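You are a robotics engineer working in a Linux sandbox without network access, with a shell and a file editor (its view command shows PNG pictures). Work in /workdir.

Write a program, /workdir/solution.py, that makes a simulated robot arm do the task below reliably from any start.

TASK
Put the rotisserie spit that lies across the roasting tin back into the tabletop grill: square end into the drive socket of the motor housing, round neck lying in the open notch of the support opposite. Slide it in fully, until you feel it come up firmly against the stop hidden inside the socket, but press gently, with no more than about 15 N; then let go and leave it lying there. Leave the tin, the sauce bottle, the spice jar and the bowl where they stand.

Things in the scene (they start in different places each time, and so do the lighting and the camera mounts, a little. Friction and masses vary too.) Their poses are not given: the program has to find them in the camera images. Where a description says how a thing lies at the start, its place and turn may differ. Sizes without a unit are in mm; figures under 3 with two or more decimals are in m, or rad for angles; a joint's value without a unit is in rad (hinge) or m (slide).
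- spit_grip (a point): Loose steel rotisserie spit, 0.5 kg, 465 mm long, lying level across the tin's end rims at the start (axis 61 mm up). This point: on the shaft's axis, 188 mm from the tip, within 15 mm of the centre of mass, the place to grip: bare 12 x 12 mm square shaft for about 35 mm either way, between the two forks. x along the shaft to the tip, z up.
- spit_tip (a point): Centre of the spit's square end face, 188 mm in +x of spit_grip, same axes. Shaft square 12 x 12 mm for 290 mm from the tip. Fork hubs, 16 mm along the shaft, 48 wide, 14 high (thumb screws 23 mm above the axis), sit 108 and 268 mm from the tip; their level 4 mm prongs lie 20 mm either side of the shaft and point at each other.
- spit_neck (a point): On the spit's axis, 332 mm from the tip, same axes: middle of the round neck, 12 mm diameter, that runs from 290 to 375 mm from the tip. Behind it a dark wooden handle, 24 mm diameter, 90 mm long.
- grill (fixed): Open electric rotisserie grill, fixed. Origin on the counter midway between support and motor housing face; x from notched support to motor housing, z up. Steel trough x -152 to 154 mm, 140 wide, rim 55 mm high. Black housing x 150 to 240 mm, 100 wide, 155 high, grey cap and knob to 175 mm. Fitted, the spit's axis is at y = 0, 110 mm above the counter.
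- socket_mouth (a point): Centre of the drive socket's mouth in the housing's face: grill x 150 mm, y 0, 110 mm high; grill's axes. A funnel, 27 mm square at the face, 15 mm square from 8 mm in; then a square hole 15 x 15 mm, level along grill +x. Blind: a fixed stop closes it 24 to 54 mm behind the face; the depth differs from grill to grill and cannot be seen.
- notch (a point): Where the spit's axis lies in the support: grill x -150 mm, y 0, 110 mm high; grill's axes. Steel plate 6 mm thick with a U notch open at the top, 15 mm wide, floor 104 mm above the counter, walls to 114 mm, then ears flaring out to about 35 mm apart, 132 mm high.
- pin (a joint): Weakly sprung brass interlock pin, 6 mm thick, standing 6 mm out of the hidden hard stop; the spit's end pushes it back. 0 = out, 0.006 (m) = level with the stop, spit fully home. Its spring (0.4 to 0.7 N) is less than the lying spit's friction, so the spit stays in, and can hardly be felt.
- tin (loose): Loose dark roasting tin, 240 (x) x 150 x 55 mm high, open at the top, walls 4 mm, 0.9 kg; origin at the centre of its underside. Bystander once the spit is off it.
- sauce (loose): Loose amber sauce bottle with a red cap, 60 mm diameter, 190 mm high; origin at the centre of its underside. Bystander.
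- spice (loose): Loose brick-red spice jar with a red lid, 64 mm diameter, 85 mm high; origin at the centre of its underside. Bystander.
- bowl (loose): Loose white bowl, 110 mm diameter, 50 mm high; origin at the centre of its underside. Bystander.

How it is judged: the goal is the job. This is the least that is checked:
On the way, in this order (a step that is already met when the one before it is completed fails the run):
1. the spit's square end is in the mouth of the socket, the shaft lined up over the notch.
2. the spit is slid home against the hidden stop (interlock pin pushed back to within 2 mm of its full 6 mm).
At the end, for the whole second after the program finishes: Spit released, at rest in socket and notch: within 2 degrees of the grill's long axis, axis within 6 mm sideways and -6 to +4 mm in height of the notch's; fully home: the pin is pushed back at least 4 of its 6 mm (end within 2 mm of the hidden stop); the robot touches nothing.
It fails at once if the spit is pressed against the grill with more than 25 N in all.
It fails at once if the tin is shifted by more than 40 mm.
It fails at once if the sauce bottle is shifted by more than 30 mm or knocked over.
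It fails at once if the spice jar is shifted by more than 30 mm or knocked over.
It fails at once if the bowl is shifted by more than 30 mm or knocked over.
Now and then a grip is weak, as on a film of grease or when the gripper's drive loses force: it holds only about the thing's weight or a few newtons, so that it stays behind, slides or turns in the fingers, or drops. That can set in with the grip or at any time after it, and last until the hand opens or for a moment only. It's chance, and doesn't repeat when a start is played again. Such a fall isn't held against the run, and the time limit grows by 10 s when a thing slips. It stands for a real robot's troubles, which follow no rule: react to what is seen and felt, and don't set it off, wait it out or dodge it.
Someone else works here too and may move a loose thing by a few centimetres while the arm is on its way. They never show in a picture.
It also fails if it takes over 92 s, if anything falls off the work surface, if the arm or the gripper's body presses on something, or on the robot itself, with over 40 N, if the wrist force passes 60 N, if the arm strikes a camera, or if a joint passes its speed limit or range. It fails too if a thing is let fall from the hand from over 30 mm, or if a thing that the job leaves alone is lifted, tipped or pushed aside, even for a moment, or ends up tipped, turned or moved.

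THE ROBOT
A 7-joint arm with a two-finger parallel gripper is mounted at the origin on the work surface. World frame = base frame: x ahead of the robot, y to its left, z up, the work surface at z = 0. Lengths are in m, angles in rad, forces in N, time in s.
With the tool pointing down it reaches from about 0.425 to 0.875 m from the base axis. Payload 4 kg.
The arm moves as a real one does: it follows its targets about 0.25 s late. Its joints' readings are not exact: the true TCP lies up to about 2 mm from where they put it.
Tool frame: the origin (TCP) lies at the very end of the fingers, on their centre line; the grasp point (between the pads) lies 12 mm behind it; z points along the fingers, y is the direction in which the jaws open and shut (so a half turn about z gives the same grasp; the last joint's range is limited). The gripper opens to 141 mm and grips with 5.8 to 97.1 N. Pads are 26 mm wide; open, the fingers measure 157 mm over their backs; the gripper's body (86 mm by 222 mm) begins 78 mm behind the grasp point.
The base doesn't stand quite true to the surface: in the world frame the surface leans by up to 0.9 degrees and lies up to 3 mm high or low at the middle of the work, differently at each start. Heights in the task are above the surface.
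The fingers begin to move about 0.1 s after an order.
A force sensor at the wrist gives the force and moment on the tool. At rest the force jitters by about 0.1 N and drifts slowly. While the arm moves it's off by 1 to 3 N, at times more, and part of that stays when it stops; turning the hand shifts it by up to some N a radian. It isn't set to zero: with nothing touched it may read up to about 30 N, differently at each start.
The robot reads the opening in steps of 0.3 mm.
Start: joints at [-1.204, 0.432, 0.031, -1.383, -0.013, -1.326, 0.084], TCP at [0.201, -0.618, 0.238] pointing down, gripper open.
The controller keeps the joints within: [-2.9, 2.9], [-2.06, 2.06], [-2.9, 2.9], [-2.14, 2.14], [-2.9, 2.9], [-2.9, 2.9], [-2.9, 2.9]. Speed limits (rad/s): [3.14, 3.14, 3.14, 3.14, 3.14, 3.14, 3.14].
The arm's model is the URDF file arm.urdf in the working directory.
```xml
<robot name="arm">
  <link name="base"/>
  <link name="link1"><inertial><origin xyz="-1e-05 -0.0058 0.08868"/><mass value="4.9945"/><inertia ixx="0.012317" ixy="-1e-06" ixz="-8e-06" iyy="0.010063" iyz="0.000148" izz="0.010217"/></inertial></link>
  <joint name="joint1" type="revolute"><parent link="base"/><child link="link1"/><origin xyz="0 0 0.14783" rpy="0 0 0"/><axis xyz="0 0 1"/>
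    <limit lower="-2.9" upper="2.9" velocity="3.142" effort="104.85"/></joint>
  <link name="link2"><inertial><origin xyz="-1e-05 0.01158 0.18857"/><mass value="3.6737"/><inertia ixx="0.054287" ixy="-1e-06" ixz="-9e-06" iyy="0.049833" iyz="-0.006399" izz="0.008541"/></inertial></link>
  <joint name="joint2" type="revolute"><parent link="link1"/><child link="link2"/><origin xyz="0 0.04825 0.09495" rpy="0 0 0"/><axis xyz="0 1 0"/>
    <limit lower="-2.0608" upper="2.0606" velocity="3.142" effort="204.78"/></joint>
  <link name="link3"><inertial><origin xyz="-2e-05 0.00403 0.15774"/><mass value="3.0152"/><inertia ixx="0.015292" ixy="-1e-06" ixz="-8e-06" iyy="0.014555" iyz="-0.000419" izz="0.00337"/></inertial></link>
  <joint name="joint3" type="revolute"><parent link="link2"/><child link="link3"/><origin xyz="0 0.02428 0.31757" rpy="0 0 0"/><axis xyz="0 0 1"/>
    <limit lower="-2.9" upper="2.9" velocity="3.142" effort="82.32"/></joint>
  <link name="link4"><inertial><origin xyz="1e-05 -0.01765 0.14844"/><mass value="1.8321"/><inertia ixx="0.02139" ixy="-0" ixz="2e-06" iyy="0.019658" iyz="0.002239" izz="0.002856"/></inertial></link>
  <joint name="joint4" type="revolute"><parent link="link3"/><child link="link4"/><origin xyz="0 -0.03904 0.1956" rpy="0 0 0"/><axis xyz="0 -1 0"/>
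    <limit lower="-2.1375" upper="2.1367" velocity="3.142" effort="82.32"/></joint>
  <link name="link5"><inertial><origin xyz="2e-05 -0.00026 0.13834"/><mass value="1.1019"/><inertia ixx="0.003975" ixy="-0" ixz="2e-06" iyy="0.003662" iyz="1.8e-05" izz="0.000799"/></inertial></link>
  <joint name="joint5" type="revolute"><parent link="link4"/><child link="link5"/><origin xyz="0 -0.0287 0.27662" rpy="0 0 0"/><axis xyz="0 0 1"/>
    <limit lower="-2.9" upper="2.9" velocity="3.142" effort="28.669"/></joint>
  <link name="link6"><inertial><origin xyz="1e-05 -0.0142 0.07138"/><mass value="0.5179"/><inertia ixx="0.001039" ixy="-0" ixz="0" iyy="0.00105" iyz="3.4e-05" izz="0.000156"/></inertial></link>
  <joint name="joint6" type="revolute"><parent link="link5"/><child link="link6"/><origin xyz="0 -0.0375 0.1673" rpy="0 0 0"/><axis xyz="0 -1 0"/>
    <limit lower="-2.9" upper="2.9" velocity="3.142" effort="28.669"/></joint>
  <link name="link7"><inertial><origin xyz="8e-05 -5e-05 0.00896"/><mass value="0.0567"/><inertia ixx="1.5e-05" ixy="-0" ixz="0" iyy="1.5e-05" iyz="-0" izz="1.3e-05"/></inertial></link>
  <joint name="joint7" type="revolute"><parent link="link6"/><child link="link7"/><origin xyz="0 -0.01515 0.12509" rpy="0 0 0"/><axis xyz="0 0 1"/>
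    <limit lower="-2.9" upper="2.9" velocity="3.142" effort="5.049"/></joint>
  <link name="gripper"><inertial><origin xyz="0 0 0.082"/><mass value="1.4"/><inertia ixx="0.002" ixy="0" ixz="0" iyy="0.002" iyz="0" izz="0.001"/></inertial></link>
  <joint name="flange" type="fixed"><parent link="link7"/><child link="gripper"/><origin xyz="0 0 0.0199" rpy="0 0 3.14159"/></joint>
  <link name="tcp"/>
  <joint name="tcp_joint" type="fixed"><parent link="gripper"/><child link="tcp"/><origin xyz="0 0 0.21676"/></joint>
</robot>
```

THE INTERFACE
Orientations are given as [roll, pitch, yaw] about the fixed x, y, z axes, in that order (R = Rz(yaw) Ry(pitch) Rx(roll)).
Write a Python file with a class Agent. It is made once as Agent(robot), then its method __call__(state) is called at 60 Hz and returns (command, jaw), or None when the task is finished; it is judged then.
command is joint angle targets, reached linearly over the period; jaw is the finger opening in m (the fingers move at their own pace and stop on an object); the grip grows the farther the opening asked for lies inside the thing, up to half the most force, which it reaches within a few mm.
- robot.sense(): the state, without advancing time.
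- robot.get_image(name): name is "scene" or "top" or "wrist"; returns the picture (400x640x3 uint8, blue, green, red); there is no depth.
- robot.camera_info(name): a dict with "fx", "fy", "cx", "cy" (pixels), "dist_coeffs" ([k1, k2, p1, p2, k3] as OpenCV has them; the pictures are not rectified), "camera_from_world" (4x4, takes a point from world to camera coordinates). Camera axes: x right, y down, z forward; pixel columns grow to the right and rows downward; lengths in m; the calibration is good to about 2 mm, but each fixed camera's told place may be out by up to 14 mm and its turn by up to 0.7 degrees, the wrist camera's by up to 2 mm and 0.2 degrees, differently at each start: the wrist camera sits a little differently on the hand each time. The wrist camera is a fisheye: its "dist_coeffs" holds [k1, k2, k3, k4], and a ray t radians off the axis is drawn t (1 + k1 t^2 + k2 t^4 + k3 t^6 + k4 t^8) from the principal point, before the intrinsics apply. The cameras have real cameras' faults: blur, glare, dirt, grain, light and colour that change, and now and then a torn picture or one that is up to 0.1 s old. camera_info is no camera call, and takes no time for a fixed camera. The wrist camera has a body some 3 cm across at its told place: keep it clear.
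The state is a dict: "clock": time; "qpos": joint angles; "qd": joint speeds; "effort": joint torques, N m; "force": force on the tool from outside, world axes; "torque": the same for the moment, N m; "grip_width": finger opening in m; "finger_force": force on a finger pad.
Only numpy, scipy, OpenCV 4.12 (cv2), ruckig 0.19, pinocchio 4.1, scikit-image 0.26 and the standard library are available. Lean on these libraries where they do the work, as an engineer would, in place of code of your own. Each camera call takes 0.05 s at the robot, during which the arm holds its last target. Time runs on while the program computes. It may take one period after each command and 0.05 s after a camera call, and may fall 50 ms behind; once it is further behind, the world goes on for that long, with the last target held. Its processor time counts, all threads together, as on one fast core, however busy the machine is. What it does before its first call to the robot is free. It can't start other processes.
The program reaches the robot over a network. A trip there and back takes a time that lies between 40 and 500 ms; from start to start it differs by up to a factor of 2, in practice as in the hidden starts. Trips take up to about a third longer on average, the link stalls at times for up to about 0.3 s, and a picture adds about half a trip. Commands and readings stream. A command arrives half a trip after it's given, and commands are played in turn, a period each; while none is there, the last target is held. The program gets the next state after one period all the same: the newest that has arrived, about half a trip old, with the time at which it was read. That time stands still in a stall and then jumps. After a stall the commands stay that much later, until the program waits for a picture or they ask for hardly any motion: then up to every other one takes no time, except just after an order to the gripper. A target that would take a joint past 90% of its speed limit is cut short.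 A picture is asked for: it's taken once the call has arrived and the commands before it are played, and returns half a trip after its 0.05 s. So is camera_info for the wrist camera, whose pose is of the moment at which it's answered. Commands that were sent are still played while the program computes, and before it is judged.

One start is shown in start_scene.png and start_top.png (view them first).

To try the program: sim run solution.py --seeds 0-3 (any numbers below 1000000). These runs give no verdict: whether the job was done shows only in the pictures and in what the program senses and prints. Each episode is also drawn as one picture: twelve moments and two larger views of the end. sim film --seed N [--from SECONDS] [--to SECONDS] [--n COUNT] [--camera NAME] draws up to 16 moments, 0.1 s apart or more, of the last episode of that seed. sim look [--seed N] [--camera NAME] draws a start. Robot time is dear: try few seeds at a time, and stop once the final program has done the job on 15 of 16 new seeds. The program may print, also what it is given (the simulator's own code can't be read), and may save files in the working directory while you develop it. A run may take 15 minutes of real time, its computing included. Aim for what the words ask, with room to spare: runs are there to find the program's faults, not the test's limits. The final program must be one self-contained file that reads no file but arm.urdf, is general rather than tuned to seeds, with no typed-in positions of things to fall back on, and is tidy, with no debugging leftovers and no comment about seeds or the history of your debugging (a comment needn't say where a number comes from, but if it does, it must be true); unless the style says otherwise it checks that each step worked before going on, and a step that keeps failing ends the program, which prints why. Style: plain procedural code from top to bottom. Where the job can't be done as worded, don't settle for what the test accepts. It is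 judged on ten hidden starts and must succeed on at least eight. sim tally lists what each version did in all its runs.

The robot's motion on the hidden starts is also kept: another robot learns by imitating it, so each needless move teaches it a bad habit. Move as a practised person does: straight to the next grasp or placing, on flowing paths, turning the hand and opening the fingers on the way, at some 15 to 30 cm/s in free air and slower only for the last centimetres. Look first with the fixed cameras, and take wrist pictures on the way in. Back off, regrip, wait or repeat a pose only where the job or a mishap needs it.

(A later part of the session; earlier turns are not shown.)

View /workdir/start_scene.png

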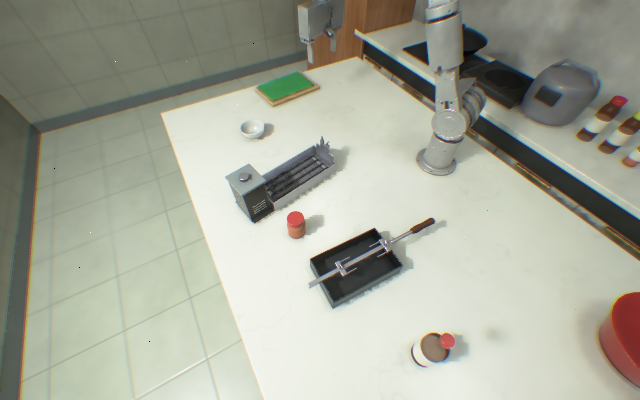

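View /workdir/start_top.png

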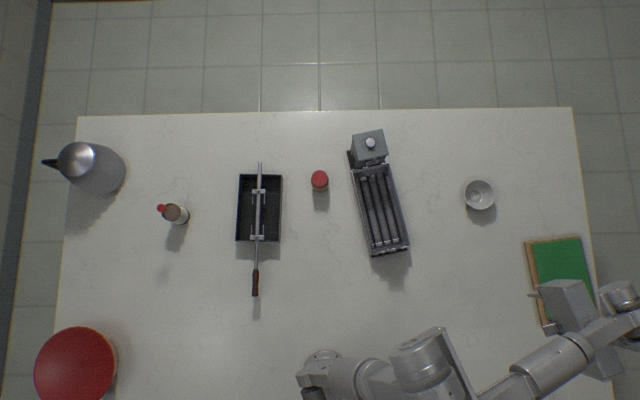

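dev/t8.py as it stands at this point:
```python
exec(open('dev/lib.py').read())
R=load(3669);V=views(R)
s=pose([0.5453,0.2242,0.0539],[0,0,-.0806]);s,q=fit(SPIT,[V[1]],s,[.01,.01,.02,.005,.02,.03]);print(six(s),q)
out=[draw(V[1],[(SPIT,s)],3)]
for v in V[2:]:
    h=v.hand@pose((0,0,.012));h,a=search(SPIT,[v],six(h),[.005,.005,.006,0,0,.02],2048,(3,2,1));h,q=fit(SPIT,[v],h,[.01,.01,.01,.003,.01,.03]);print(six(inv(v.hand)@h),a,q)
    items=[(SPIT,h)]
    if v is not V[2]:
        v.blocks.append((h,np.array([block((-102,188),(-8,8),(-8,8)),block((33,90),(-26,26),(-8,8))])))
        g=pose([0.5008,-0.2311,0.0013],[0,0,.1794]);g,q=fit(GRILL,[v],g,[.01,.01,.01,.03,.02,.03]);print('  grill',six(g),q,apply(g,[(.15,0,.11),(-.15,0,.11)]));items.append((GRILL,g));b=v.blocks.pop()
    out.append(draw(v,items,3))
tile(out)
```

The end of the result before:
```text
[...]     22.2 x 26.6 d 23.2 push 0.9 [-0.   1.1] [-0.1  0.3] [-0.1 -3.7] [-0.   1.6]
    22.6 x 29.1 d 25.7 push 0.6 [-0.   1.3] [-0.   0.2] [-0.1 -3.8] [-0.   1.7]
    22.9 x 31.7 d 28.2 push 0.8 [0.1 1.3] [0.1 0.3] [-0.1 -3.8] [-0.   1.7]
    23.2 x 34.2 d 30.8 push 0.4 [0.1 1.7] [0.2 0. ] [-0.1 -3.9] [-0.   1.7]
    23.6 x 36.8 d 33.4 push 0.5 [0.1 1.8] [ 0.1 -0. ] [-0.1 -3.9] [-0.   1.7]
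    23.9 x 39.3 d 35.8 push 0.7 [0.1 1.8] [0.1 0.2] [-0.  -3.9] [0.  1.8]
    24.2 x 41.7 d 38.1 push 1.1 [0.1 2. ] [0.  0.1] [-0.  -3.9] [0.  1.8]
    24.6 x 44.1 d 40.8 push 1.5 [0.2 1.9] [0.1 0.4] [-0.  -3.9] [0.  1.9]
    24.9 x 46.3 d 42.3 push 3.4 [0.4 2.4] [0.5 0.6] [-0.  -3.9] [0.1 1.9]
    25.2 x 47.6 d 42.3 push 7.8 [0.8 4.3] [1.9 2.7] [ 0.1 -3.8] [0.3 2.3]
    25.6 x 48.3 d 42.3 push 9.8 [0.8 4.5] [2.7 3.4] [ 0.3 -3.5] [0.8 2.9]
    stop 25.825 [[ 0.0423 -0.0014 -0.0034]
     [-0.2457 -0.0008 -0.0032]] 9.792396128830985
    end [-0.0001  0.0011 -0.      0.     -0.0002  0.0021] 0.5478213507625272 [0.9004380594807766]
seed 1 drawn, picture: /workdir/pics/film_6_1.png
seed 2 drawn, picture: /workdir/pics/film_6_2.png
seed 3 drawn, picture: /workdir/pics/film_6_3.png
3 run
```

View /workdir/pics/film_6_2.png

```bash
cd /workdir; python -c "
exec(open('dev/lib.py').read())
out=[]
for n,t in ((9705,24.3),(9715,22.5),(9697,25.4)):
    R=load(n);table(R,t,t+2.2,4);print([(p[0],p[2]['clock']) for p in R['pics']]);out+=[p[1] for p in R['pics'][4:]]
tile(out,1920)"
```

View /workdir/m.png

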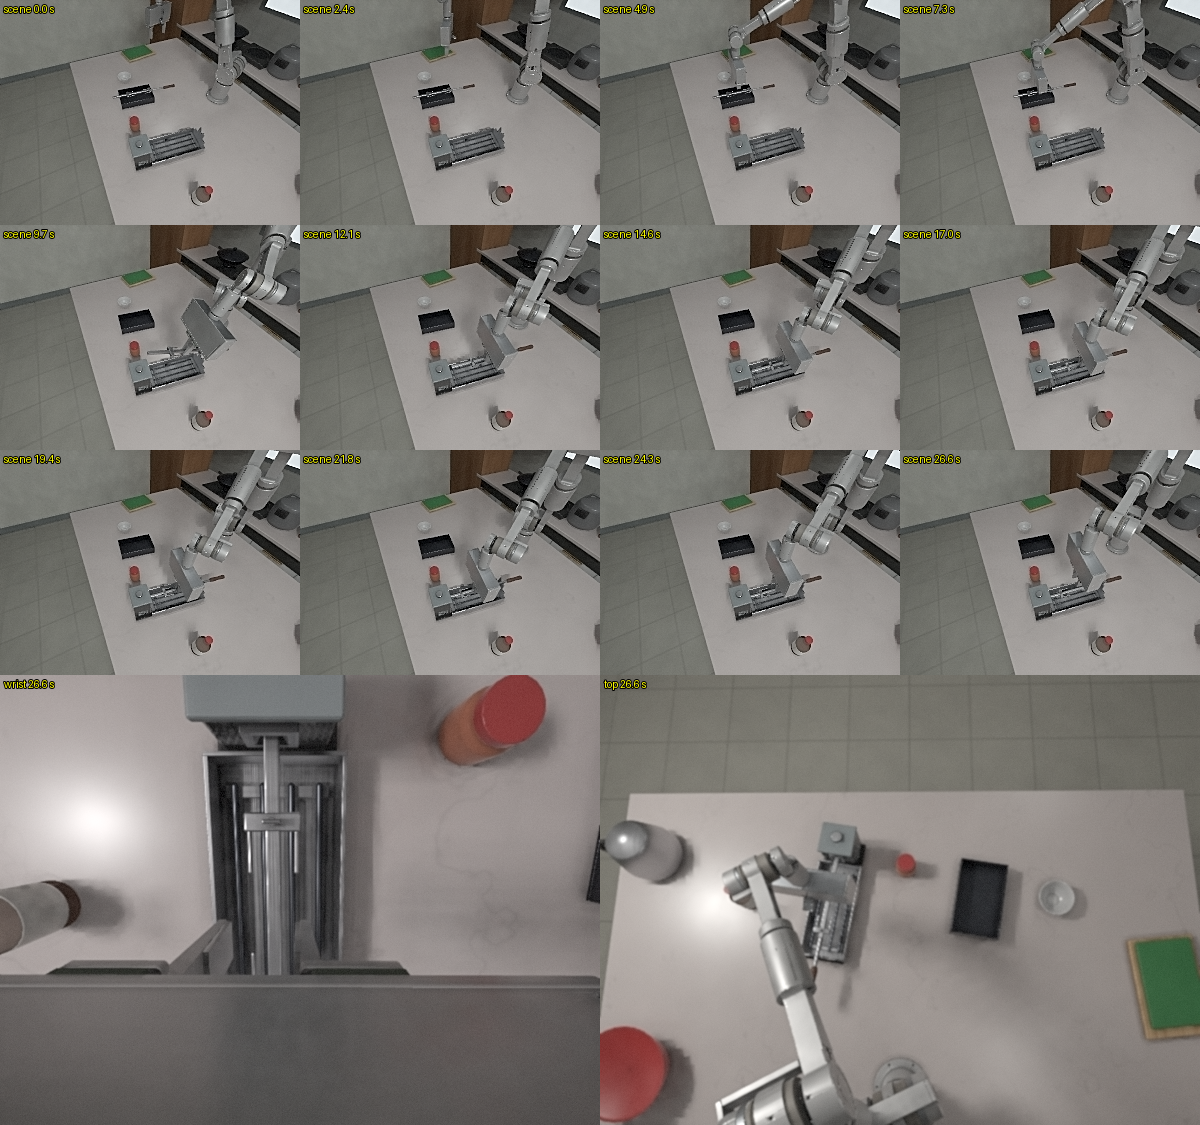

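```text
 24.33 [ 469.3 -320.6   95.2] [-7.7 -2.6 -1. ] [-6.4  4.3 -2.5] [0.445 1.93  0.22 ] 4.0 11.8 48.6
 24.39 [ 469.3 -320.6   95.3] [-7.8 -2.7 -1.1] [-6.8  4.2 -2.5] [0.449 1.973 0.223] 4.0 11.8 48.6
 24.47 [ 469.4 -320.6   95.3] [-7.9 -2.7 -1.1] [-7.   4.2 -2.5] [0.441 2.017 0.219] 4.0 11.8 48.6
 24.52 [ 469.5 -320.7   95.4] [-8.1 -2.8 -1.2] [-6.9  4.2 -2.9] [0.441 2.048 0.228] 4.0 11.8 48.6
 24.60 [ 469.5 -320.7   95.4] [-8.2 -2.8 -1.2] [-7.2  4.1 -2.9] [0.432 2.077 0.222] 4.0 11.8 48.6
 24.66 [ 469.6 -320.7   95.5] [-8.3 -2.9 -1.3] [-7.3  4.  -3.1] [0.417 2.098 0.212] 4.0 11.8 48.6
 24.73 [ 469.6 -320.8   95.5] [-8.3 -2.9 -1.3] [-7.2  4.1 -3.2] [0.403 2.124 0.213] 40.0 11.8 48.6
 24.80 [ 469.6 -320.8   95.5] [-8.3 -2.9 -1.3] [-7.4  4.  -3.4] [0.385 2.137 0.219] 40.0 11.8 48.6
 24.86 [ 469.6 -320.8   95.5] [-8.3 -2.9 -1.3] [-7.5  3.7 -3.3] [0.375 2.148 0.223] 40.0 11.8 48.6
 24.93 [ 469.6 -320.8   95.5] [-8.3 -2.9 -1.3] [-7.7  3.9 -3.7] [0.352 2.169 0.218] 40.0 11.8 48.6
 25.00 [ 469.6 -320.8   95.5] [-5.7 -3.5 -0.6] [ 2.2  0.9 -2.4] [-0.051  0.089  0.05 ] 40.0 14.1 0.0
 25.07 [ 469.6 -320.8   95.5] [ 1.9 -2.9  0.8] [ 8.2  2.  -3.3] [ 0.061 -0.587  0.054] 40.0 21.6 0.0
 25.12 [ 469.6 -320.8   95.5] [ 3.6 -0.2  1.3] [ 2.9  2.  -0.6] [ 0.013 -0.007  0.056] 40.0 29.4 0.0
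 25.20 [ 469.6 -320.8   95.6] [3.7 2.  0.9] [ 1.9  3.3 -1.8] [0.143 0.088 0.06 ] 40.0 37.4 0.0
 25.27 [ 469.6 -320.8   96.8] [ 3.5  1.1 -0.2] [ 3.   2.3 -1.6] [ 0.051 -0.013  0.053] 40.0 39.4 0.0
 25.33 [ 469.6 -320.8  100.4] [ 2.9  0.4 -3.8] [ 3.   2.2 -1.3] [-0.    -0.021  0.05 ] 40.0 39.9 0.0
 25.40 [ 469.6 -320.8  107.6] [  2.2  -0.3 -11. ] [ 1.7  3.1 -1.3] [0.109 0.106 0.049] 40.0 39.9 0.0
 25.46 [ 469.6 -320.8  118. ] [  1.9  -1.2 -21.4] [ 2.9  2.1 -1.5] [ 0.022 -0.03   0.046] 40.0 39.9 0.0
 25.52 [ 469.6 -320.8  130.6] [  1.2  -1.9 -33.9] [ 2.7  1.5 -1.8] [-0.054  0.011  0.045] 40.0 39.9 0.0
 25.60 [ 469.6 -320.8  143.8] [  0.1  -0.9 -47.2] [ 3.1  2.5 -2.2] [ 0.036 -0.04   0.045] 40.0 39.9 0.0
 25.67 [ 469.6 -320.8  157.2] [ -1.6   0.3 -58.5] [ 2.3  2.6 -3.1] [0.076 0.068 0.04 ] 40.0 39.9 0.0
 25.73 [ 469.6 -320.8  170. ] [ -1.6   0.4 -65.7] [ 2.7  1.8 -3. ] [0.044 0.014 0.052] 40.0 39.9 0.0
 25.78 [ 469.6 -320.8  181.1] [ -1.2   0.2 -70.5] [ 2.3  2.5 -3. ] [0.04  0.007 0.051] 40.0 39.9 0.0
 25.87 [ 469.6 -320.8  189.1] [ -0.6  -0.2 -65.7] [ 2.9  2.8 -2.2] [0.042 0.003 0.038] 40.0 39.9 0.0
 25.93 [ 469.6 -320.8  193.6] [ -0.2  -0.4 -58.8] [ 2.8  2.5 -1.7] [0.041 0.001 0.056] 40.0 39.9 0.0
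 26.00 [ 469.6 -320.8  195.2] [  0.   -0.5 -48.5] [ 2.2  2.7 -1.5] [0.048 0.02  0.047] 40.0 39.9 0.0
 26.07 [ 469.6 -320.8  195.5] [  0.2  -0.6 -37. ] [ 3.7  2.  -1.1] [0.033 0.019 0.046] 40.0 39.9 0.0
 26.13 [ 469.6 -320.8  195.5] [  0.4  -0.7 -26.4] [ 2.3  2.1 -1.5] [0.041 0.01  0.044] 40.0 39.9 0.0
 26.20 [ 469.6 -320.8  195.5] [  0.4  -0.7 -17.7] [ 3.   2.6 -1.2] [0.044 0.006 0.046] 40.0 39.9 0.0
 26.27 [ 469.6 -320.8  195.5] [  0.3  -0.6 -11.3] [ 3.   1.9 -1.2] [0.039 0.009 0.046] 40.0 39.9 0.0
 26.33 [ 469.6 -320.8  195.5] [ 0.1 -0.4 -7.1] [ 2.9  2.4 -1.3] [0.041 0.011 0.049] 40.0 39.9 0.0
 26.40 [ 469.6 -320.8  195.5] [-0.1 -0.3 -4.5] [ 2.6  2.4 -1.7] [0.037 0.016 0.049] 40.0 39.9 0.0
 26.46 [ 469.6 -320.8  195.5] [-0.2 -0.2 -3. ] [ 2.6  2.4 -1.7] [0.036 0.004 0.046] 40.0 39.9 0.0
[('top', 0.3083), ('scene', 0.5417), ('wrist', 5.3417), ('wrist', 7.7167), ('wrist', 11.275), ('scene', 11.4917), ('wrist', 27.0)]
 22.51 [495.4 306.4  97.6] [-5.7 -0.  -0.6] [-10.    1.1  -3.8] [ 0.331  2.258 -0.027] 4.0 11.8 48.5
 22.58 [495.5 306.4  97.7] [-5.7 -0.  -0.7] [-11.2   1.2  -3. ] [ 0.36   2.529 -0.027] 4.0 11.8 48.6
 22.64 [495.5 306.4  97.8] [-5.8 -0.1 -0.9] [-12.1   1.   -2.2] [ 0.304  2.671 -0.033] 4.0 11.8 48.5
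 22.71 [495.5 306.4  98. ] [-5.8 -0.1 -1. ] [-13.1   0.9  -1.6] [ 0.285  2.832 -0.03 ] 4.0 11.8 48.5
 22.77 [495.5 306.4  98.1] [-5.7 -0.1 -1.2] [-13.6   0.6  -1.2] [ 0.269  2.97  -0.028] 4.0 11.8 48.5
 22.85 [495.4 306.4  98.3] [-5.7 -0.1 -1.3] [-14.1   0.3  -1.1] [ 0.187  3.033 -0.031] 4.0 11.8 48.6
 22.90 [495.4 306.4  98.4] [-5.6 -0.1 -1.4] [-14.4   0.3  -1.2] [ 0.166  3.072 -0.035] 4.0 11.8 48.6
 22.98 [495.3 306.4  98.5] [-5.6 -0.1 -1.5] [-14.1   0.3  -1.3] [ 0.135  3.06  -0.037] 40.0 11.8 48.6
 23.04 [495.3 306.4  98.5] [-5.6 -0.1 -1.5] [-14.3   0.4  -1.5] [ 0.149  3.074 -0.034] 40.0 11.8 48.5
 23.11 [495.3 306.4  98.5] [-5.6 -0.1 -1.5] [-14.3  -0.   -1.5] [ 0.139  3.068 -0.026] 40.0 11.8 48.5
 23.18 [495.3 306.4  98.5] [-5.6 -0.1 -1.5] [-14.2   0.4  -1.4] [ 0.145  3.07  -0.031] 40.0 11.8 48.5
 23.24 [495.3 306.4  98.5] [-3.3  0.1 -1.2] [-1.9 -0.4 -6.8] [ 0.048  0.144 -0.003] 40.0 13.3 0.0
 23.30 [495.3 306.4  98.5] [2.8 0.6 0.5] [ 0.9  1.1 -4. ] [ 0.174 -0.162 -0.014] 40.0 19.6 0.0
 23.38 [495.3 306.4  98.5] [ 4.1 -1.4  0.5] [-0.6  0.4 -5.9] [ 0.071  0.001 -0.014] 40.0 29.4 0.0
 23.44 [495.3 306.4  98.5] [ 4.4 -2.2  0.5] [ 0.  -1.  -5.6] [-0.02  -0.063 -0.004] 40.0 37.1 0.0
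 23.50 [495.3 306.4  99.3] [ 3.8 -1.3 -0.3] [-0.9  0.1 -5.4] [ 0.089  0.026 -0.013] 40.0 39.2 0.0
 23.57 [495.3 306.4 102.2] [ 2.9  0.  -3.2] [-0.2  0.1 -5.6] [ 0.08  -0.009 -0.016] 40.0 39.9 0.0
 23.64 [495.3 306.4 108.4] [ 1.8  1.4 -9.4] [-0.3  0.  -5.9] [ 0.084 -0.007 -0.011] 40.0 39.9 0.0
 23.71 [495.3 306.4 118.1] [  1.3   2.2 -19.1] [-0.8  0.6 -6. ] [ 0.131  0.023 -0.013] 40.0 39.9 0.0
 23.77 [495.3 306.4 130.3] [  1.4   1.6 -31.3] [ 0.1  0.1 -5.7] [ 0.074 -0.032 -0.005] 40.0 39.9 0.0
 23.84 [495.3 306.4 143.5] [  0.8   1.2 -44.4] [-0.1  0.1 -5.6] [ 0.111 -0.031 -0.019] 40.0 39.9 0.0
 23.91 [495.3 306.4 156.8] [ -1.    0.4 -56.9] [-0.5  0.2 -6.4] [ 0.102 -0.012 -0.004] 40.0 39.9 0.0
 23.98 [495.3 306.4 169.9] [ -2.8  -0.4 -66.2] [-1.2 -0.1 -7.4] [ 0.116  0.047 -0.01 ] 40.0 39.9 0.0
 24.03 [495.3 306.4 181.6] [ -3.2  -1.  -71.6] [-0.7 -0.6 -7.3] [ 0.062  0.004 -0.011] 40.0 39.9 0.0
 24.11 [495.3 306.4 190.4] [ -2.5  -0.4 -69.7] [-0.   0.6 -6.4] [ 0.095  0.006 -0.016] 40.0 39.9 0.0
 24.18 [495.3 306.4 195.8] [ -1.3   0.4 -64. ] [ 0.1  0.6 -6. ] [ 0.084 -0.007 -0.007] 40.0 39.9 0.0
 24.24 [495.3 306.4 198. ] [ -0.2   1.2 -54.9] [-0.1  0.3 -5.7] [ 0.122 -0.042 -0.005] 40.0 39.9 0.0
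 24.31 [495.3 306.4 198.5] [ -0.1   1.2 -43.7] [-0.5 -0.3 -6.4] [ 0.088  0.003 -0.019] 40.0 39.9 0.0
 24.37 [495.3 306.4 198.5] [  0.    1.3 -33.8] [-0.8 -0.1 -5.8] [0.1   0.011 0.   ] 40.0 39.9 0.0
 24.44 [495.3 306.4 198.5] [  0.2   1.4 -22.7] [-0.5 -0.  -5.7] [ 0.092  0.002 -0.011] 40.0 39.9 0.0
 24.51 [495.3 306.4 198.5] [  0.1   1.2 -15. ] [-0.4 -0.2 -5.3] [ 0.091  0.002 -0.01 ] 40.0 39.9 0.0
 24.57 [495.3 306.4 198.5] [  0.    1.  -10.1] [-0.2 -0.1 -5.3] [ 0.089  0.009 -0.013] 40.0 39.9 0.0
 24.64 [495.3 306.4 198.5] [-0.1  0.7 -6. ] [-0.2 -0.1 -5.4] [ 0.088 -0.007 -0.013] 40.0 39.9 0.0
[('top', 0.3083), ('scene', 0.575), ('wrist', 4.0917), ('wrist', 6.5583), ('wrist', 10.4583), ('scene', 10.7), ('wrist', 25.25)]
 25.43 [ 519.2 -254.8   92.4] [-5.9 -1.3 -1.1] [-9.5  3.6  3. ] [0.753 2.107 0.285] 4.0 11.8 48.6
 25.50 [ 519.2 -254.9   92.6] [-6.  -1.4 -1.2] [-10.    3.5   2.7] [0.768 2.171 0.291] 4.0 11.8 48.6
 25.55 [ 519.2 -255.    92.7] [-6.1 -1.5 -1.3] [-10.    3.6   2.7] [0.751 2.192 0.291] 4.0 11.8 48.6
 25.62 [ 519.2 -255.1   92.8] [-6.2 -1.7 -1.4] [-9.8  3.7  2.2] [0.786 2.176 0.345] 4.0 11.8 48.6
 25.70 [ 519.3 -255.2   92.9] [-6.3 -1.9 -1.5] [-10.1   3.6   1.9] [0.793 2.186 0.351] 4.0 11.8 48.6
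 25.77 [ 519.3 -255.3   93. ] [-6.4 -2.  -1.6] [-9.7  3.6  2. ] [0.792 2.193 0.345] 4.0 11.8 48.6
 25.82 [ 519.3 -255.4   93.1] [-6.5 -2.  -1.7] [-10.    3.7   1.9] [0.786 2.191 0.341] 40.0 11.8 48.6
 25.89 [ 519.3 -255.4   93.1] [-6.5 -2.  -1.7] [-10.1   3.8   1.9] [0.787 2.199 0.347] 40.0 11.8 48.6
 25.96 [ 519.3 -255.4   93.1] [-6.5 -2.  -1.7] [-10.2   3.4   1.7] [0.798 2.193 0.328] 40.0 11.8 48.6
 26.02 [ 519.3 -255.4   93.1] [-6.5 -2.  -1.7] [-9.9  3.8  1.7] [0.798 2.192 0.309] 40.0 11.8 48.6
 26.09 [ 519.3 -255.4   93.1] [-6.5 -2.1 -1.7] [-9.8  3.8  1.3] [0.771 2.131 0.329] 40.0 11.8 48.6
 26.16 [ 519.3 -255.4   93.1] [-2.3 -3.6 -0.7] [0.1 0.5 0.3] [0.056 0.055 0.013] 40.0 15.6 0.0
 26.23 [ 519.3 -255.4   93.1] [ 1.7 -4.2  0.5] [-0.2  0.2  0.3] [-0.007  0.042  0.003] 40.0 24.8 0.0
 26.30 [ 519.3 -255.4   93.1] [ 2.  -3.   0.4] [-0.4  0.1 -0.3] [0.004 0.074 0.008] 40.0 34.1 0.0
 26.35 [ 519.3 -255.4   93.4] [ 2.5 -2.   0.2] [-0.4  0.1 -0. ] [0.001 0.079 0.005] 40.0 37.9 0.0
 26.43 [ 519.3 -255.4   95. ] [ 3.3  0.1 -1.5] [-0.3 -0.2  0.2] [ 0.006  0.077 -0.001] 40.0 39.7 0.0
 26.49 [ 519.3 -255.4   99.4] [ 3.7  1.5 -6. ] [0.2 1.2 0.2] [0.128 0.026 0.006] 40.0 39.9 0.0
 26.56 [ 519.3 -255.4  107.5] [  3.3   1.3 -14. ] [-0.7  0.1  0. ] [0.013 0.083 0.004] 40.0 39.9 0.0
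 26.63 [ 519.3 -255.4  118.6] [  3.1   1.4 -25.1] [-0.5  0.1 -0.1] [ 0.009  0.078 -0.   ] 40.0 39.9 0.0
 26.68 [ 519.3 -255.4  131.4] [  2.9   1.8 -38. ] [-0.1  0.5  0.1] [ 0.065  0.042 -0.007] 40.0 39.9 0.0
 26.77 [ 519.3 -255.4  144.8] [  1.8   2.  -51.1] [-0.2 -0.2 -0.8] [-0.007  0.054  0.011] 40.0 39.9 0.0
 26.81 [ 519.3 -255.4  158. ] [  0.8   2.4 -63.5] [ 0.3 -0.1 -0.5] [-0.002  0.038 -0.005] 40.0 39.9 0.0
 26.89 [ 519.3 -255.4  170.6] [ -1.4   3.3 -71.5] [-0.1  0.3 -1.1] [ 0.03   0.066 -0.005] 40.0 39.9 0.0
 26.95 [ 519.3 -255.4  181. ] [ -2.2   3.1 -76.1] [-0.5  0.2 -1.3] [ 0.012  0.08  -0.002] 40.0 39.9 0.0
 27.03 [ 519.3 -255.4  188.2] [ -1.3   2.2 -71.9] [-0.1 -0.4 -0.7] [ 0.01   0.061 -0.005] 40.0 39.9 0.0
 27.10 [ 519.3 -255.4  191.8] [ -0.2   1.3 -64.6] [-0.1  0.1 -1. ] [0.011 0.067 0.   ] 40.0 39.9 0.0
 27.16 [ 519.3 -255.4  193. ] [  0.8   0.8 -55.6] [-0.8 -0.3 -0.2] [-0.005  0.059 -0.002] 40.0 39.9 0.0
 27.22 [ 519.3 -255.4  193.1] [  1.2   0.6 -45.3] [-0.6  0.2 -0.4] [0.014 0.064 0.005] 40.0 39.9 0.0
 27.29 [ 519.3 -255.4  193.1] [  1.3   0.4 -32.5] [-0.5  0.9  0. ] [0.022 0.085 0.   ] 40.0 39.9 0.0
 27.37 [ 519.3 -255.4  193.1] [  1.4   0.4 -21.4] [-0.1  0.2  1.2] [0.014 0.049 0.005] 40.0 39.9 0.0
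 27.43 [ 519.3 -255.4  193.1] [  1.3   0.4 -14.7] [-0.4  0.2  0.4] [ 0.014  0.07  -0.006] 40.0 39.9 0.0
 27.49 [ 519.3 -255.4  193.1] [ 1.   0.4 -9.3] [-0.4  0.1  0.4] [0.009 0.082 0.001] 40.0 39.9 0.0
 27.57 [ 519.3 -255.4  193.1] [ 0.6  0.4 -5.5] [-0.4  0.  -0.4] [0.017 0.081 0.007] 40.0 39.9 0.0
[('top', 0.375), ('scene', 0.675), ('wrist', 6.1167), ('wrist', 8.6917), ('wrist', 13.1667), ('scene', 13.4833), ('wrist', 28.2167)]
```

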